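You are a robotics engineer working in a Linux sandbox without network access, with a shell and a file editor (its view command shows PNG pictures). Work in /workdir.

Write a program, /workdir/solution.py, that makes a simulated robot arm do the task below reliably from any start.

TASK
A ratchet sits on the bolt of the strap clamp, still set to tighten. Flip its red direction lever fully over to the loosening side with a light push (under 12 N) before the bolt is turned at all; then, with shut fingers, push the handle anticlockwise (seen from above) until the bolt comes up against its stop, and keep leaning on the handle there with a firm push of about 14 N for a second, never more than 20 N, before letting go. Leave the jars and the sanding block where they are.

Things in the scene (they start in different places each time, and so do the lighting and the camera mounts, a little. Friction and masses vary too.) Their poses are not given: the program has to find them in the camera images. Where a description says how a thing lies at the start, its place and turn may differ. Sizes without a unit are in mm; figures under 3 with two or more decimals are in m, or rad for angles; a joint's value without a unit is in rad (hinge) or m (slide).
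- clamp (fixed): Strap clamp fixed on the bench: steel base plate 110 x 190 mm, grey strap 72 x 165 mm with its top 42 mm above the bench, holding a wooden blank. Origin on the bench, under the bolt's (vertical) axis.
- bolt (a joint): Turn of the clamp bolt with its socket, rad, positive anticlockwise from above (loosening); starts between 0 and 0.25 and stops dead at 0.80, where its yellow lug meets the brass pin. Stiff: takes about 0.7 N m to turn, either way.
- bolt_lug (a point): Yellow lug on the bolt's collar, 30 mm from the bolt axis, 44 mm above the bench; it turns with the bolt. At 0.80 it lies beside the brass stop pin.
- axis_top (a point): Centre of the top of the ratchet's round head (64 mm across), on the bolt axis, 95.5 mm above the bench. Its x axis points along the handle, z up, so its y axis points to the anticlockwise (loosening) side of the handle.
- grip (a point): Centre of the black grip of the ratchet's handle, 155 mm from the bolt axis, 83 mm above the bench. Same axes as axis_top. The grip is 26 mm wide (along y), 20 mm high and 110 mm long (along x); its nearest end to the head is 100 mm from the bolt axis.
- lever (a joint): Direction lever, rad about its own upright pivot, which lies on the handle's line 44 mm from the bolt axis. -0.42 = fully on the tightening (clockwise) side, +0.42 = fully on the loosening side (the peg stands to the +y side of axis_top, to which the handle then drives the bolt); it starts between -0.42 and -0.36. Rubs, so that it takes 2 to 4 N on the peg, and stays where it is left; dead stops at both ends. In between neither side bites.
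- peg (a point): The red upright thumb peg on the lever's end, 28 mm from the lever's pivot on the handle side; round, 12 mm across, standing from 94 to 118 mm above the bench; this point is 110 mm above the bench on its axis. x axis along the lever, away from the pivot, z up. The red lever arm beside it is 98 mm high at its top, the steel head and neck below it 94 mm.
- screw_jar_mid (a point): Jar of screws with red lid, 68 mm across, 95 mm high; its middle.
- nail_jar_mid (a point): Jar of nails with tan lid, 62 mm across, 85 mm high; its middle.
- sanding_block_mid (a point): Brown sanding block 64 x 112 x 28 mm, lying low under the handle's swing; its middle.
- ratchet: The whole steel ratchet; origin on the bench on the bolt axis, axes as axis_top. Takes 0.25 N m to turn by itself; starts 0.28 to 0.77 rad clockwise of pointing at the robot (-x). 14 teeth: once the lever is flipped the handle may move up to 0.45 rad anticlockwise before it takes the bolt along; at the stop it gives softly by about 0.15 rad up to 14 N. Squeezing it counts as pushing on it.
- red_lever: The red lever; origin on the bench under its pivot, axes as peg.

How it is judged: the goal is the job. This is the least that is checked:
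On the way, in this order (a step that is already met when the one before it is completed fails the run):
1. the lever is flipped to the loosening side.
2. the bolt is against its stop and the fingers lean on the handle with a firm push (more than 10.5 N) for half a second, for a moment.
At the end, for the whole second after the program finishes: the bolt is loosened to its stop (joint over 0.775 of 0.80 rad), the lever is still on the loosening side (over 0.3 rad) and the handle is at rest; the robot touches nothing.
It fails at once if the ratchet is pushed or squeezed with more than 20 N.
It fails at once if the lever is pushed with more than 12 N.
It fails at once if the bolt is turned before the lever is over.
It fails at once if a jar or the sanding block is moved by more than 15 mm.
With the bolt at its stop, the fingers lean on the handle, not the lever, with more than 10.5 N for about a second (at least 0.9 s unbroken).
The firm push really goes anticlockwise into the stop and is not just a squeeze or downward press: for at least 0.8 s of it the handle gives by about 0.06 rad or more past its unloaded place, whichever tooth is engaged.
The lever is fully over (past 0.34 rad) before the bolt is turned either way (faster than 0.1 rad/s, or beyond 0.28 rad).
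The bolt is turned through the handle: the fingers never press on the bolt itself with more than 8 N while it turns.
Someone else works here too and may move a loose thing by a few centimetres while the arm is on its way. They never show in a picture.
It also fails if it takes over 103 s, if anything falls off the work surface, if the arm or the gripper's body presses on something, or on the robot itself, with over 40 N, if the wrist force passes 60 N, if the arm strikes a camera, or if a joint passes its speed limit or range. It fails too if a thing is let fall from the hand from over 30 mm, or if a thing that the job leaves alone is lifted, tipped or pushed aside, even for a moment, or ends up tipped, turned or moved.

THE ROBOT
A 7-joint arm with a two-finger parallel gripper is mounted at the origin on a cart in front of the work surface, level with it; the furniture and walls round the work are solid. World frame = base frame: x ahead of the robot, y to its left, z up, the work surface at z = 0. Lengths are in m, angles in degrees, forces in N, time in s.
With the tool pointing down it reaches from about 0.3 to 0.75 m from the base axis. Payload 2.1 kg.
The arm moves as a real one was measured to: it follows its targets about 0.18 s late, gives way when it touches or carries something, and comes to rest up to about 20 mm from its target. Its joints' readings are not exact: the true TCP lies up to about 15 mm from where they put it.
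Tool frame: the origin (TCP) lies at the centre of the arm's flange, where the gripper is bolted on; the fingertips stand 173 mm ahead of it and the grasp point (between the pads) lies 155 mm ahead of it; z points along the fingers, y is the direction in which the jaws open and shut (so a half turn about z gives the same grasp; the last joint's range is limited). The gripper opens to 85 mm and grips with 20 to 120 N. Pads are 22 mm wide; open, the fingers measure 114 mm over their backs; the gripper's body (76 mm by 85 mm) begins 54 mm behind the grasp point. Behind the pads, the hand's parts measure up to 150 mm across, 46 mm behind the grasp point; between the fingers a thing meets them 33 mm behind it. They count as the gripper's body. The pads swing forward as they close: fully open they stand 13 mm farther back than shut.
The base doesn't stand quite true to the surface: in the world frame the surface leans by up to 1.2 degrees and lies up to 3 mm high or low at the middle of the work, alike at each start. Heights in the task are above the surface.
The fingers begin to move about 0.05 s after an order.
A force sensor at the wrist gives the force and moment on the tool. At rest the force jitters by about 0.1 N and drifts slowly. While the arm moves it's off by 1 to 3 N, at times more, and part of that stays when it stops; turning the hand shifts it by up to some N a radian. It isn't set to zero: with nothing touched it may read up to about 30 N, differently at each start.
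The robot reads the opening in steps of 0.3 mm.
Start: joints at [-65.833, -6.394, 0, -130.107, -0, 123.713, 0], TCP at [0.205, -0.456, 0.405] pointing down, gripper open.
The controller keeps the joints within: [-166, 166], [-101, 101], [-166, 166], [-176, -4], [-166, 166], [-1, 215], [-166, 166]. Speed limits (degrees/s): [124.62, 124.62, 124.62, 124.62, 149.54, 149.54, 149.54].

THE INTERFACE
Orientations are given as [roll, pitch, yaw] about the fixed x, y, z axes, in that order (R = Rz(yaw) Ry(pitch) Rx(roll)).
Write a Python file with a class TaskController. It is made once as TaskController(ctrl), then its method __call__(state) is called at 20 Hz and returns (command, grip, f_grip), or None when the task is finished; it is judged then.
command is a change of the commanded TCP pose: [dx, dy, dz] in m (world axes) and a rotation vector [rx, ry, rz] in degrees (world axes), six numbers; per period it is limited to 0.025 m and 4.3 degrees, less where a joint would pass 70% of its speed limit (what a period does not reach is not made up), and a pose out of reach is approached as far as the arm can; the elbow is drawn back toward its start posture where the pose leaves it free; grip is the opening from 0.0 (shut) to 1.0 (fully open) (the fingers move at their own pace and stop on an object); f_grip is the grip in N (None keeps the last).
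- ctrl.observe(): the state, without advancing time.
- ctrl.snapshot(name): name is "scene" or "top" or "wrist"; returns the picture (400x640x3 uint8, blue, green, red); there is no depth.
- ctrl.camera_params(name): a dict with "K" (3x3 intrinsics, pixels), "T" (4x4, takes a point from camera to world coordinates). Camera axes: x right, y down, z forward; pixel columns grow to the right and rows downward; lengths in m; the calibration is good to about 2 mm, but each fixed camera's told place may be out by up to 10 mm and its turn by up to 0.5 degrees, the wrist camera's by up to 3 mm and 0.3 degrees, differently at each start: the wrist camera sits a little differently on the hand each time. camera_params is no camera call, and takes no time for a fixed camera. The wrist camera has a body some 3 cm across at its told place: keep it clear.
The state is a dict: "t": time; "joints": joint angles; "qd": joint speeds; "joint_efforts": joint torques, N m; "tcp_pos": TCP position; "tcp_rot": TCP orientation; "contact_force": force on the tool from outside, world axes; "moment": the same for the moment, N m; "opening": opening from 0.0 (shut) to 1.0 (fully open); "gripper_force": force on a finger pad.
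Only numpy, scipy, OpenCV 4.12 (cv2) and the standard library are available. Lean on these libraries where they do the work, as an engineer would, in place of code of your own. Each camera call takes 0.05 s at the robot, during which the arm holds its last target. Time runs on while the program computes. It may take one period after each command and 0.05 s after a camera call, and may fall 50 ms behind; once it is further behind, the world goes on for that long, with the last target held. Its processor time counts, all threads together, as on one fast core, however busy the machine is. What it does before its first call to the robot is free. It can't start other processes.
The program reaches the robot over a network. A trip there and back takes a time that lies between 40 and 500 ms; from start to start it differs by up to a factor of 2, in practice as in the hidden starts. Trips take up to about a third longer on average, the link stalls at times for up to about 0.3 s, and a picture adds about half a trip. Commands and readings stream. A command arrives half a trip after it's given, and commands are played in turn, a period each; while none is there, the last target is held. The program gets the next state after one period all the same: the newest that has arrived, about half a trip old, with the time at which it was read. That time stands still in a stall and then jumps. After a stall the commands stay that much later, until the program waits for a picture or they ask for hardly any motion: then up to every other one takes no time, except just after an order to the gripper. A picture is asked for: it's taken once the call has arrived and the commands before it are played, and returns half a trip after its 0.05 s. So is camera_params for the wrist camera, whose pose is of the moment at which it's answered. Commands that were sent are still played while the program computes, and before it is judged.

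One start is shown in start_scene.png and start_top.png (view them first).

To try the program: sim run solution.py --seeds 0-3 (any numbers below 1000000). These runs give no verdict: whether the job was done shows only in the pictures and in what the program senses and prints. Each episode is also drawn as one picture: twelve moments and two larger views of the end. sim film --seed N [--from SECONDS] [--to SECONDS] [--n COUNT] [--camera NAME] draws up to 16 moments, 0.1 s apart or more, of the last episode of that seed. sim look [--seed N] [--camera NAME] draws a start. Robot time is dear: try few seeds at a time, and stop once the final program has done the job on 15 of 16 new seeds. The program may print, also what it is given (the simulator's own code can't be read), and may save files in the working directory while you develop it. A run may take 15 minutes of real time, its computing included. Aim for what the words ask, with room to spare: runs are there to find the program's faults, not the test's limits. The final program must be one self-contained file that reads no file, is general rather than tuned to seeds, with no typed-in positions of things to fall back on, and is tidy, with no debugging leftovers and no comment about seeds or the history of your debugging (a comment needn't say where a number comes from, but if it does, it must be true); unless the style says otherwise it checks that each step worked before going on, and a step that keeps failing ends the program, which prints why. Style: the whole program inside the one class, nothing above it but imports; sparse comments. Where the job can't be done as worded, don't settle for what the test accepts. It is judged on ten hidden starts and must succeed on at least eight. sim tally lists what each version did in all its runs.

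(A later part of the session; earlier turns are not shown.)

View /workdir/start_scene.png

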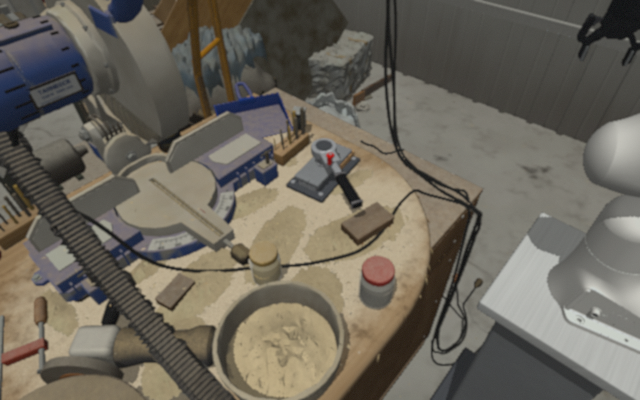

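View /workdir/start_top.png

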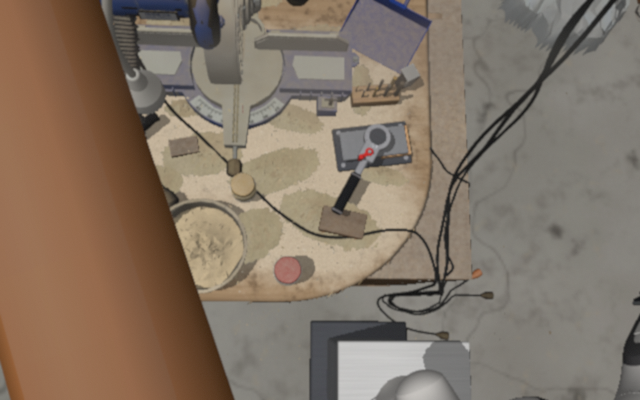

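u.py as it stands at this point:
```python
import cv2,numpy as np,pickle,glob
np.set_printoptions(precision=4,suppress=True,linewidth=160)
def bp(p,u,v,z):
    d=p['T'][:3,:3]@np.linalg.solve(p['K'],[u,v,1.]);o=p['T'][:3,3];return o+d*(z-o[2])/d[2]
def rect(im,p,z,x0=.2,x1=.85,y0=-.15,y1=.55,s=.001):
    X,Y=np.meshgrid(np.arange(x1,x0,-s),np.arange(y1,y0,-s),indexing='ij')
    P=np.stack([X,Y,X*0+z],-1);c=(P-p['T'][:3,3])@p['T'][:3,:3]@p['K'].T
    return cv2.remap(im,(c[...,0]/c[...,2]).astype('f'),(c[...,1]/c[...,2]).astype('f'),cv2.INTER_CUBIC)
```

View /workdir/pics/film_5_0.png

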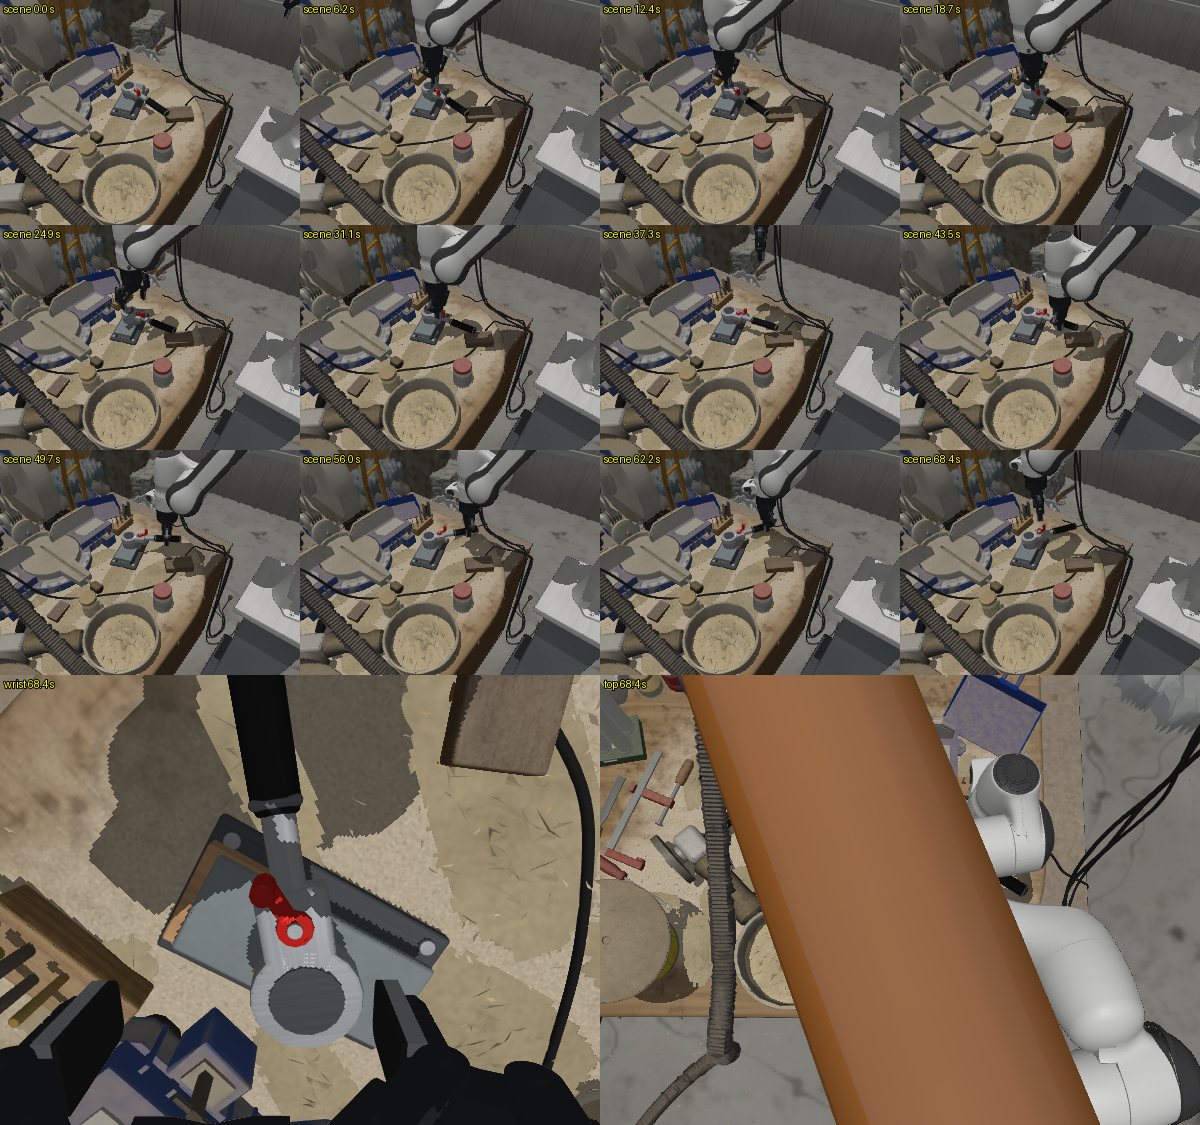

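```bash
cd /workdir; cat > kin.py <<'E'
from u import *
from scipy.spatial.transform import Rotation as Rot
DH=[(0,.333,0),(0,0,-90),(0,.316,90),(.0825,0,90),(-.0825,.384,-90),(0,0,90),(.088,.107,90)]
def fk(q):
    T=np.eye(4);Z=[];O=[]
    for (a,d,al),t in zip(DH,q):
        A=np.eye(4);A[:3,:3]=Rot.from_euler('XZ',[al,t],degrees=True).as_matrix();A[:3,3]=[a,0,0]+d*A[:3,2];T=T@A;Z.append(T[:3,2]);O.append(T[:3,3])
    Z=np.array(Z);return T,np.vstack([np.cross(Z,T[:3,3]-np.array(O)).T,Z.T])
if __name__=='__main__':
  log,pics=pickle.load(open('d/r_0.1008.pk','rb'))
  for i,L in enumerate(log[:900]):
    st=L['st'];T,J=fk(st['joints'])
    if i%300==0: print('FK',T[:3,3]-st['tcp_pos'],Rot.from_matrix(T[:3,:3]).as_euler('xyz',degrees=True)-st['tcp_rot'])
    if i%5 or i<70 or 380<i<470: continue
    M=log[i-8];cp=M['ref']+[0,0,.173]+M['trim']
    e=np.r_[st['tcp_pos']-cp,(Rot.from_matrix(T[:3,:3])*Rot.from_euler('xyz',[180,0,st['tcp_rot'][2]],degrees=True).inv()).as_rotvec()]
    k=[0,1,3,4,5,6];dq=np.degrees(np.linalg.solve(J[:,k],e))
    print('%.2f'%st['t'],np.round(st['joints'],2),np.round(dq[:5],2),L['ph'][-14:])
  A=np.array([np.r_[L['st']['contact_force'],L['st']['moment']] for L in log if 18.6<L['st']['t']<24.5]);A-=A.mean(0)
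  print('arm',np.polyfit(A[:,0],A[:,4],1),np.polyfit(A[:,1],A[:,3],1))
  for a,b in((31,34),(59,64)):
    A=np.array([np.r_[L['st']['contact_force'],L['st']['moment']] for L in log if a<L['st']['t']<b]);A-=A.mean(0)
    print('arm',np.polyfit(A[:,0],A[:,4],1),np.polyfit(A[:,1],A[:,3],1))
E
python3 kin.py
```

```text
FK [-0. -0. -0.] [-0.  0.  0.]
4.83 [  -1.71   12.21   19.67 -118.73   -6.1   129.55   28.06] [-0.06 -0.14 -0.89 -0.76  0.18] push_peg/_move
5.07 [  -1.09   12.21   18.99 -118.69   -6.05  129.58   28.06] [-0.06 -0.29 -1.   -0.82  0.16] push_peg/_move
5.32 [   0.5    12.29   17.25 -118.54   -5.91  129.75   28.06] [ 0.02 -1.22 -1.68 -0.75  0.09] push_peg/_move
5.58 [   2.03   13.49   15.42 -117.55   -5.91  130.14   28.06] [ 0.05 -1.74 -2.14 -0.67  0.13] push_peg/_move
5.83 [   3.33   15.64   13.73 -115.84   -5.91  130.59   28.05] [ 0.06 -1.8  -2.34 -0.55  0.24] push_peg/_move
6.08 [   4.48   18.05   12.15 -113.75   -5.91  130.93   27.7 ] [ 0.06 -1.8  -2.43 -0.5   0.28] push_peg/_move
6.33 [   5.48   20.49   10.73 -111.53   -5.91  131.17   27.21] [ 0.04 -1.75 -2.45 -0.56  0.32] push_peg/_move
6.57 [   6.32   22.67    9.53 -109.46   -5.91  131.29   26.77] [ 0.04 -1.67 -2.42 -0.72  0.33] push_peg/_move
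6.83 [   7.11   24.52    8.45 -107.61   -5.71  131.32   26.29] [ 0.02 -1.35 -2.13 -0.84  0.32] /_settle/_wait
7.08 [   7.79   25.57    7.58 -106.51   -5.35  131.32   25.9 ] [ 0.01 -0.99 -1.77 -0.87  0.3 ] /_settle/_wait
7.32 [   8.42   25.78    6.91 -106.22   -4.98  131.32   25.64] [ 0.02 -0.77 -1.51 -0.89  0.29] sh_peg/_settle
7.58 [   9.02   25.78    6.27 -106.16   -4.6   131.32   25.41] [ 0.04 -0.74 -1.45 -0.9   0.27] sh_peg/_settle
7.83 [   9.58   25.83    5.72 -105.87   -4.29  131.32   25.26] [ 0.01 -0.97 -1.84 -0.9   0.64] sh_peg/_settle
8.07 [  10.1    26.13    5.24 -105.31   -4.03  131.32   25.15] [ 0.02 -1.04 -2.01 -0.91  1.  ] sh_peg/_settle
8.32 [  10.56   26.49    4.78 -104.74   -3.78  131.32   25.02] [ 0.02 -0.96 -1.99 -0.92  1.23] eg/_tare/_wait
8.57 [  10.95   26.7     4.38 -104.43   -3.55  131.32   24.88] [ 0.03 -0.85 -1.87 -0.93  1.3 ] ever/_push_peg
8.82 [  11.29   26.74    4.   -104.38   -3.33  131.32   24.74] [ 0.03 -0.82 -1.81 -0.93  1.27] ever/_push_peg
9.07 [  11.59   26.78    3.67 -104.38   -3.14  131.32   24.62] [ 0.03 -0.84 -1.79 -0.92  1.18] ever/_push_peg
9.32 [  11.85   26.84    3.38 -104.38   -2.97  131.32   24.51] [ 0.04 -0.83 -1.77 -0.92  1.09] ever/_push_peg
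9.57 [  12.08   26.9     3.13 -104.37   -2.82  131.32   24.42] [ 0.04 -0.84 -1.75 -0.92  1.  ] ever/_push_peg
9.82 [  12.28   26.95    2.92 -104.37   -2.69  131.32   24.34] [ 0.05 -0.84 -1.72 -0.92  0.92] ever/_push_peg
10.07 [  12.46   27.      2.71 -104.37   -2.57  131.32   24.26] [ 0.05 -0.85 -1.7  -0.92  0.83] ever/_push_peg
10.32 [  12.64   27.06    2.52 -104.36   -2.46  131.32   24.19] [ 0.05 -0.85 -1.68 -0.92  0.75] ever/_push_peg
10.57 [  12.79   27.09    2.35 -104.35   -2.36  131.32   24.12] [ 0.05 -0.89 -1.65 -0.91  0.66] ever/_push_peg
10.82 [  12.92   27.09    2.2  -104.35   -2.27  131.32   24.07] [ 0.05 -0.95 -1.63 -0.91  0.58] ever/_push_peg
11.07 [  13.05   27.09    2.07 -104.35   -2.18  131.32   24.01] [ 0.06 -1.02 -1.61 -0.9   0.49] ever/_push_peg
11.32 [  13.16   27.09    1.94 -104.35   -2.1   131.32   23.97] [ 0.06 -1.08 -1.59 -0.9   0.41] ever/_push_peg
11.57 [  13.25   27.09    1.84 -104.35   -2.04  131.32   23.93] [ 0.06 -1.15 -1.57 -0.89  0.32] ever/_push_peg
11.82 [  13.35   27.09    1.74 -104.35   -1.98  131.32   23.89] [ 0.06 -1.21 -1.56 -0.89  0.24] ever/_push_peg
12.07 [  13.44   27.09    1.64 -104.35   -1.92  131.32   23.85] [ 0.06 -1.27 -1.54 -0.88  0.16] ever/_push_peg
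12.32 [  13.5    27.09    1.56 -104.35   -1.87  131.32   23.82] [ 0.06 -1.34 -1.52 -0.88  0.07] ever/_push_peg
12.56 [  13.56   27.09    1.5  -104.35   -1.83  131.32   23.79] [ 0.07 -1.4  -1.5  -0.88 -0.01] ever/_push_peg
12.81 [  13.62   27.09    1.44 -104.35   -1.79  131.32   23.77] [ 0.07 -1.47 -1.49 -0.87 -0.1 ] ever/_push_peg
13.07 [  13.67   27.09    1.38 -104.35   -1.76  131.32   23.75] [ 0.07 -1.53 -1.47 -0.87 -0.18] ever/_push_peg
13.32 [  13.71   27.09    1.33 -104.35   -1.72  131.32   23.73] [ 0.07 -1.6  -1.45 -0.87 -0.26] ever/_push_peg
13.56 [  13.75   27.09    1.29 -104.35   -1.7   131.32   23.71] [ 0.07 -1.66 -1.43 -0.86 -0.35] ever/_push_peg
13.82 [  13.79   27.1     1.25 -104.35   -1.67  131.32   23.69] [ 0.07 -1.73 -1.42 -0.86 -0.43] push_peg/_wait
14.07 [  13.82   27.1     1.22 -104.35   -1.65  131.32   23.68] [ 0.07 -1.79 -1.4  -0.85 -0.51] push_peg/_wait
14.32 [  13.85   27.1     1.19 -104.35   -1.63  131.32   23.67] [ 0.07 -1.79 -1.4  -0.85 -0.51] push_peg/_move
14.57 [  13.87   27.1     1.16 -104.35   -1.61  131.32   23.65] [ 0.07 -1.79 -1.4  -0.85 -0.51] push_peg/_move
14.82 [  13.89   27.1     1.13 -104.3    -1.6   131.32   23.64] [ 0.06 -0.77 -1.63 -0.91  0.78] push_peg/_move
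15.07 [  13.92   26.95    1.11 -103.21   -1.6   130.69   23.63] [ 0.05  1.   -1.16 -1.02  2.68] push_peg/_move
15.32 [  13.93   25.64    1.11 -102.19   -1.55  128.5    23.6 ] [ 0.06  0.83 -0.76 -1.01  2.26] push_peg/_move
15.57 [  14.1    25.08    1.11 -102.14   -1.5   127.97   23.59] [-0.08  0.87  0.14 -0.95  1.48] push_peg/_move
15.82 [  14.94   24.68    1.11 -102.92   -1.36  127.96   23.59] [-0.29  2.34  2.32 -0.83  0.38] push_peg/_move
16.07 [  16.3    22.72    1.11 -105.74   -1.24  127.98   24.1 ] [-0.4   2.74  3.15 -0.75 -0.89] push_peg/_move
FK [-0. -0. -0.] [-0. -0.  0.]
16.32 [  17.73   20.42    1.11 -109.02   -1.24  128.76   25.61] [-0.43  2.54  3.05 -0.79 -1.18] /_settle/_wait
16.57 [  18.71   18.7     1.2  -111.61   -1.24  129.6    26.81] [-0.29  2.07  2.3  -0.78 -0.95] /_settle/_wait
16.82 [  18.94   18.07    1.21 -112.53   -1.24  129.89   27.08] [-0.16  1.56  1.55 -0.78 -0.71] sh_peg/_settle
17.07 [  18.94   18.05    1.21 -112.6    -1.24  129.93   27.08] [-0.16  1.53  1.49 -0.78 -0.67] sh_peg/_settle
17.32 [  18.94   17.94    1.21 -112.75   -1.24  129.96   27.08] [-0.14  1.97  1.97 -0.8  -0.73] sh_peg/_settle
17.57 [  18.94   17.26    1.21 -113.55   -1.24  130.06   27.08] [-0.23  2.1   2.14 -0.82 -0.79] sh_peg/_settle
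17.81 [  19.01   16.47    1.21 -114.46   -1.24  130.17   27.14] [-0.25  2.07  2.12 -0.83 -0.8 ] sh_peg/_settle
18.07 [  19.13   15.75    1.21 -115.3    -1.21  130.29   27.25] [-0.23  1.87  1.87 -0.82 -0.76] h_peg/_descend
18.32 [  19.22   15.35    1.21 -115.78   -1.19  130.38   27.32] [-0.18  1.63  1.58 -0.81 -0.7 ] h_peg/_descend
18.57 [  19.24   15.31    1.21 -116.     -1.17  130.61   27.32] [-0.17  1.37  1.45 -0.78 -0.78] h_peg/_descend
18.82 [  19.24   15.31    1.21 -116.97   -1.16  131.74   27.33] [-0.17  0.39  0.92 -0.73 -1.07] h_peg/_descend
19.07 [  19.24   15.93    1.21 -118.     -1.17  133.47   27.34] [-0.16 -0.19  0.34 -0.68 -0.99] /_settle/_wait
19.31 [  19.25   16.6     1.21 -118.2    -1.17  134.37   27.39] [-0.15 -0.11  0.33 -0.66 -0.87] /_settle/_wait
19.57 [  19.25   16.59    1.21 -118.21   -1.17  134.37   27.41] [-0.15 -0.12  0.32 -0.66 -0.87] sh_peg/_settle
19.82 [  19.25   16.59    1.21 -118.21   -1.17  134.37   27.42] [-0.14 -0.23  0.19 -0.66 -0.85] sh_peg/_settle
20.07 [  19.27   16.59    1.18 -118.21   -1.14  134.37   27.42] [-0.1  -0.96 -0.4  -0.63 -0.99] sh_peg/_settle
20.32 [  19.29   16.61    1.15 -118.21   -1.11  134.38   27.42] [-0.07 -1.73 -0.97 -0.58 -1.2 ] sh_peg/_settle
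25.39 [  16.78   18.03   -0.32 -113.64    0.72  131.98   20.01] [-0.31  0.24  0.78  0.59 -0.23] /_settle/_wait
25.64 [  16.78   18.03    0.79 -115.73    0.33  133.26   14.45] [-0.05  0.49  0.99  0.65 -1.  ] /_settle/_wait
25.90 [  16.78   18.03    0.94 -116.22    0.25  133.67   13.28] [ 0.09  0.48  0.5   0.64 -0.58] sh_peg/_settle
26.14 [  16.78   18.03    0.94 -116.22    0.25  133.69   13.17] [ 0.05  0.85  0.71  0.63 -0.41] sh_peg/_settle
26.40 [  16.78   17.58    0.95 -116.31    0.25  133.69   13.17] [-0.12  2.23  1.63  0.6   0.39] sh_peg/_settle
26.64 [  16.85   15.97    0.99 -117.19    0.25  133.61   13.17] [-0.18  2.42  1.69  0.58  1.18] sh_peg/_settle
26.89 [  17.05   14.09    0.99 -118.27    0.25  132.91   13.17] [-0.17  2.24  1.58  0.54  1.2 ] sh_peg/_settle
27.14 [  17.19   12.63    0.99 -119.34    0.25  132.53   13.17] [-0.16  2.01  1.44  0.51  1.13] sh_peg/_settle
27.39 [  17.25   12.      0.99 -119.96    0.25  132.5    13.17] [-0.19  2.01  1.47  0.49  1.08] nd/_tare/_wait
27.65 [  17.3    11.67    0.99 -120.41    0.25  132.5    13.17] [-0.17  1.89  1.35  0.48  0.97] h_peg/_descend
27.89 [  17.35   11.42    0.99 -120.72    0.25  132.5    13.17] [-0.12  1.54  1.09  0.49  0.82] h_peg/_descend
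28.14 [  17.35   11.42    0.99 -121.1     0.25  132.5    13.17] [-0.12  0.66  1.13  0.5  -0.48] h_peg/_descend
28.40 [  17.36   11.56    0.99 -122.12    0.25  133.26   13.17] [-0.11 -0.42  0.64  0.53 -1.48] /_settle/_wait
28.42 [  17.36   11.6     0.99 -122.18    0.25  133.37   13.17] [-0.11 -1.15  0.89  0.54 -2.46] /_settle/_wait
28.89 [  17.39   13.06    0.99 -122.76    0.25  135.27   13.17] [-0.08  0.24  0.28  0.56 -0.59] sh_peg/_settle
29.15 [  17.4    13.06    0.99 -122.76    0.25  135.29   13.17] [-0.07  0.24  0.28  0.56 -0.57] sh_peg/_settle
29.40 [  17.41   13.18    0.99 -122.76    0.25  135.53   13.17] [-0.01 -0.74 -0.8   0.59 -0.36] sh_peg/_settle
29.64 [  17.41   13.83    0.99 -122.64    0.25  136.09   13.17] [ 0.06 -1.29 -1.73  0.62  0.06] sh_peg/_settle
29.90 [  17.41   14.96    0.99 -121.72    0.25  136.29   13.17] [ 0.11 -1.28 -1.84  0.65  0.17] sh_peg/_settle
30.15 [  17.41   15.96    0.93 -120.7     0.25  136.29   13.17] [ 0.12 -1.14 -1.78  0.65  0.27] sh_peg/_settle
30.39 [  17.41   16.6     0.88 -119.96    0.25  136.29   13.17] [ 0.12 -0.97 -1.67  0.63  0.44] sh_peg/_settle
30.65 [  17.41   16.84    0.85 -119.62    0.25  136.29   13.17] [ 0.14 -0.85 -1.62  0.62  0.6 ] sh_peg/_settle
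30.90 [  17.41   16.88    0.82 -119.48    0.25  136.29   13.17] [ 0.13 -0.67 -1.42  0.61  0.69] eg/_tare/_wait
31.15 [  17.41   16.88    0.8  -119.46    0.25  136.29   13.17] [ 0.13 -0.38 -1.14  0.6   0.71] _peg/_push_peg
31.39 [  17.41   16.88    0.78 -119.46    0.25  136.29   13.17] [ 0.18 -0.31 -1.05  0.59  0.7 ] _peg/_push_peg
31.65 [  17.41   16.88    0.68 -119.46    0.25  136.29   13.17] [ 0.41  0.03 -0.64  0.54  0.61] _peg/_push_peg
FK [ 0. -0.  0.] [-0. -0.  0.]
31.89 [  17.41   16.88    0.66 -119.46    0.25  136.29   13.17] [ 0.72  0.36 -0.22  0.53  0.53] _peg/_push_peg
32.15 [  17.41   16.88    0.61 -119.46    0.25  136.29   13.08] [0.98 0.7  0.2  0.5  0.45] _peg/_push_peg
32.38 [  17.41   16.88    0.46 -119.5     0.25  136.29   12.9 ] [1.2  1.05 0.61 0.44 0.35] _peg/_push_peg
32.65 [  17.28   16.84    0.07 -119.64    0.25  136.29   12.38] [1.12 1.37 0.93 0.28 0.25] _peg/_push_peg
32.90 [  16.88   16.73   -0.06 -119.8     0.25  136.29   11.82] [1.08 1.64 1.24 0.23 0.16] _peg/_push_peg
33.14 [  16.64   16.69   -0.09 -119.85    0.25  136.29   11.44] [1.23 1.98 1.64 0.22 0.09] push_peg/_move
33.39 [  16.32   16.65   -0.15 -119.92    0.25  136.3    11.  ] [1.23 2.3  2.   0.21 0.04] push_peg/_move
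33.65 [  16.19   16.63   -0.15 -119.96    0.25  136.36   10.88] [0.48 2.17 1.75 0.2  0.19] _inspect/_move
33.89 [  16.19   16.06   -0.15 -119.99    0.25  136.09   10.88] [0.4  3.39 1.16 0.21 2.27] _inspect/_move
34.15 [  16.18   13.2    -0.26 -119.85    0.25  133.59   10.88] [ 0.49  1.27 -0.99  0.18  2.8 ] _inspect/_wait
34.39 [  15.93   12.07   -0.38 -117.16    0.25  129.94   10.72] [ 0.43  0.17 -1.54  0.15  2.42] _inspect/_wait
35.16 [  15.83   12.03   -0.39 -116.54    0.25  129.33   10.66] [ 0.33  0.1  -0.95  0.15  1.81] /_survey/_move
35.42 [  15.83   12.03   -0.39 -116.54    0.25  129.33   10.66] [ 0.33  0.1  -0.95  0.15  1.81] /_survey/_move
35.67 [  15.67   11.71   -0.39 -116.54    0.25  128.73    9.  ] [ 0.54  1.67 -0.28  0.17  2.43] /_survey/_move
35.92 [  14.53    7.87   -0.41 -116.54    0.25  124.52    2.17] [0.64 3.57 1.18 0.22 2.5 ] /_survey/_move
36.16 [  13.32    1.47   -0.9  -116.54    0.25  118.18   -7.13] [0.62 3.54 1.56 0.29 2.16] /_survey/_move
36.42 [  12.54   -4.51   -1.71 -116.54    0.25  112.4   -16.03] [0.46 2.05 0.76 0.46 1.65] /_survey/_wait
36.67 [  12.21   -7.1    -2.04 -116.54    0.25  110.07  -19.9 ] [0.25 0.71 0.31 0.54 1.02] /_survey/_wait
37.34 [  12.2    -7.16   -2.04 -116.65    0.25  110.02  -20.34] [0.25 0.66 0.2  0.54 0.98] e_handle/_move
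37.59 [  12.2    -7.16   -2.04 -116.65    0.25  110.02  -20.34] [0.25 0.66 0.2  0.54 0.98] e_handle/_move
37.84 [  12.2    -7.16   -2.01 -117.21    0.25  110.03  -20.34] [-0.17  0.69  1.27  0.54 -0.6 ] e_handle/_move
38.09 [  12.2    -7.11   -1.11 -121.22    0.25  113.74  -17.56] [-0.76  0.45  2.4   0.4  -2.32] e_handle/_move
38.35 [  12.39   -5.97    0.79 -127.56    0.25  121.26  -10.69] [-0.79  0.04  1.98  0.14 -2.27] e_handle/_move
38.61 [  13.35   -3.32    2.22 -133.05    0.25  129.36   -3.06] [-0.64 -0.22  1.18  0.08 -1.78] e_handle/_move
38.86 [  14.36   -0.35    3.03 -136.31    0.25  135.49    2.83] [-0.5  -0.24  0.59  0.23 -1.3 ] /_settle/_wait
39.11 [  14.93    1.26    3.17 -137.29    0.25  137.88    5.24] [-0.3   0.35  0.26  0.32 -0.58] /_settle/_wait
39.35 [  14.93    1.29    3.17 -137.29    0.25  137.96    5.44] [-0.29  0.39  0.26  0.32 -0.49] handle/_settle
39.61 [  14.99    1.29    3.17 -137.29    0.25  137.97    5.52] [-0.33  0.33  0.13  0.32 -0.4 ] handle/_settle
39.86 [  15.33    1.29    3.17 -137.29    0.25  138.02    5.85] [-0.31  0.05 -0.11  0.35 -0.4 ] handle/_settle
40.11 [  15.71    1.29    3.17 -137.29    0.25  138.12    6.22] [-0.26 -0.31 -0.3   0.38 -0.47] handle/_settle
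40.36 [  15.97    1.4     3.17 -137.29    0.25  138.29    6.47] [-0.2  -0.54 -0.47  0.41 -0.47] handle/_settle
40.60 [  16.15    1.66    3.09 -137.29    0.25  138.55    6.57] [-0.16 -0.6  -0.6   0.43 -0.39] nd/_tare/_wait
40.86 [  16.33    1.91    2.88 -137.29    0.25  138.8     6.57] [-0.15 -0.63 -0.72  0.44 -0.3 ] andle/_descend
41.11 [  16.48    2.01    2.68 -137.29    0.25  138.89    6.57] [-0.17 -0.6  -0.76  0.43 -0.24] andle/_descend
41.36 [  16.65    2.15    2.53 -137.29    0.25  139.09    6.57] [-0.16 -0.79 -0.66  0.44 -0.48] andle/_descend
41.60 [  16.8     3.13    2.38 -137.29    0.25  140.11    6.57] [-0.15 -0.94 -0.34  0.51 -0.9 ] andle/_descend
41.85 [  16.95    4.91    2.22 -137.29    0.25  141.83    6.57] [-0.15 -0.74  0.01  0.6  -1.11] andle/_descend
42.11 [  17.09    6.8     2.08 -137.36    0.25  143.75    6.57] [-0.15 -0.44  0.2   0.68 -1.05] andle/_descend
42.36 [  17.22    8.16    1.95 -137.46    0.25  145.14    6.57] [-0.14 -0.2   0.24  0.74 -0.91] /_settle/_wait
42.60 [  17.32    8.66    1.84 -137.46    0.25  145.58    6.57] [-0.14  0.08  0.26  0.73 -0.71] handle/_settle
42.86 [  17.42    8.66    1.75 -137.46    0.25  145.6     6.57] [-0.14  0.08  0.26  0.7  -0.69] handle/_settle
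43.11 [  17.49    8.66    1.66 -137.46    0.25  145.6     6.57] [-0.11  0.19  0.4   0.67 -0.72] handle/_settle
43.36 [  17.52    8.66    1.56 -137.51    0.25  145.61    6.57] [-0.11  0.38  0.59  0.64 -0.77] handle/_settle
43.60 [  17.56    8.66    1.49 -137.6     0.25  145.69    6.57] [-0.08  0.57  0.74  0.62 -0.73] handle/_settle
43.86 [  17.62    8.66    1.44 -137.66    0.25  145.79    6.57] [-0.04  0.75  0.89  0.6  -0.67] handle/_settle
44.09 [  17.67    8.66    1.4  -137.69    0.25  145.83    6.57] [-0.01  0.93  1.03  0.58 -0.62] le/_tare/_wait
44.35 [  17.7     8.66    1.36 -137.71    0.25  145.85    6.57] [ 0.02  1.11  1.17  0.56 -0.57] loosen/_stroke
44.61 [  17.75    8.66    1.32 -137.71    0.25  145.85    6.57] [ 0.03  1.19  1.23  0.55 -0.56] loosen/_stroke
44.86 [  17.91    8.66    1.13 -137.72    0.25  145.95    8.13] [ 0.35  1.18  1.16  0.51 -0.42] loosen/_stroke
45.10 [  17.91    8.64    0.93 -137.76    0.25  145.95    8.13] [ 0.69  1.38  1.4   0.47 -0.47] loosen/_stroke
45.34 [  17.91    8.57    0.65 -137.87    0.25  145.95    6.92] [ 0.89  1.49  1.51  0.4  -0.51] loosen/_stroke
45.61 [  17.89    8.46    0.26 -138.03    0.25  145.95    4.83] [ 0.97  1.54  1.54  0.32 -0.54] loosen/_stroke
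45.85 [  17.57    8.36    0.12 -138.18    0.25  145.97    2.83] [ 1.03  1.59  1.56  0.29 -0.53] loosen/_stroke
46.10 [  17.11    8.26    0.03 -138.33    0.25  146.02    0.69] [ 1.01  1.63  1.56  0.27 -0.5 ] loosen/_stroke
46.35 [  16.66    8.19   -0.05 -138.44    0.25  146.05   -1.43] [ 1.01  1.67  1.56  0.25 -0.46] loosen/_stroke
46.60 [  16.2     8.15   -0.13 -138.52    0.25  146.08   -3.55] [ 1.02  1.72  1.56  0.24 -0.42] loosen/_stroke
46.85 [  15.74    8.12   -0.19 -138.56    0.25  146.1    -5.68] [ 1.02  1.76  1.56  0.23 -0.38] loosen/_stroke
47.10 [  15.28    8.12   -0.25 -138.58    0.25  146.1    -7.8 ] [ 1.03  1.81  1.56  0.22 -0.34] loosen/_stroke
47.35 [  14.99    8.11   -0.25 -138.6     0.25  146.11   -9.81] [ 1.25  1.83  1.54  0.22 -0.3 ] loosen/_stroke
47.61 [  14.72    8.1    -0.25 -138.61    0.25  146.11  -11.81] [ 1.49  1.84  1.49  0.23 -0.25] loosen/_stroke
arm [-0.2774 -0.    ] [0.2527 0.    ]
arm [-0.2569 -0.    ] [ 0.2464 -0.    ]
arm [-0.2612  0.    ] [0.2929 0.    ]
```

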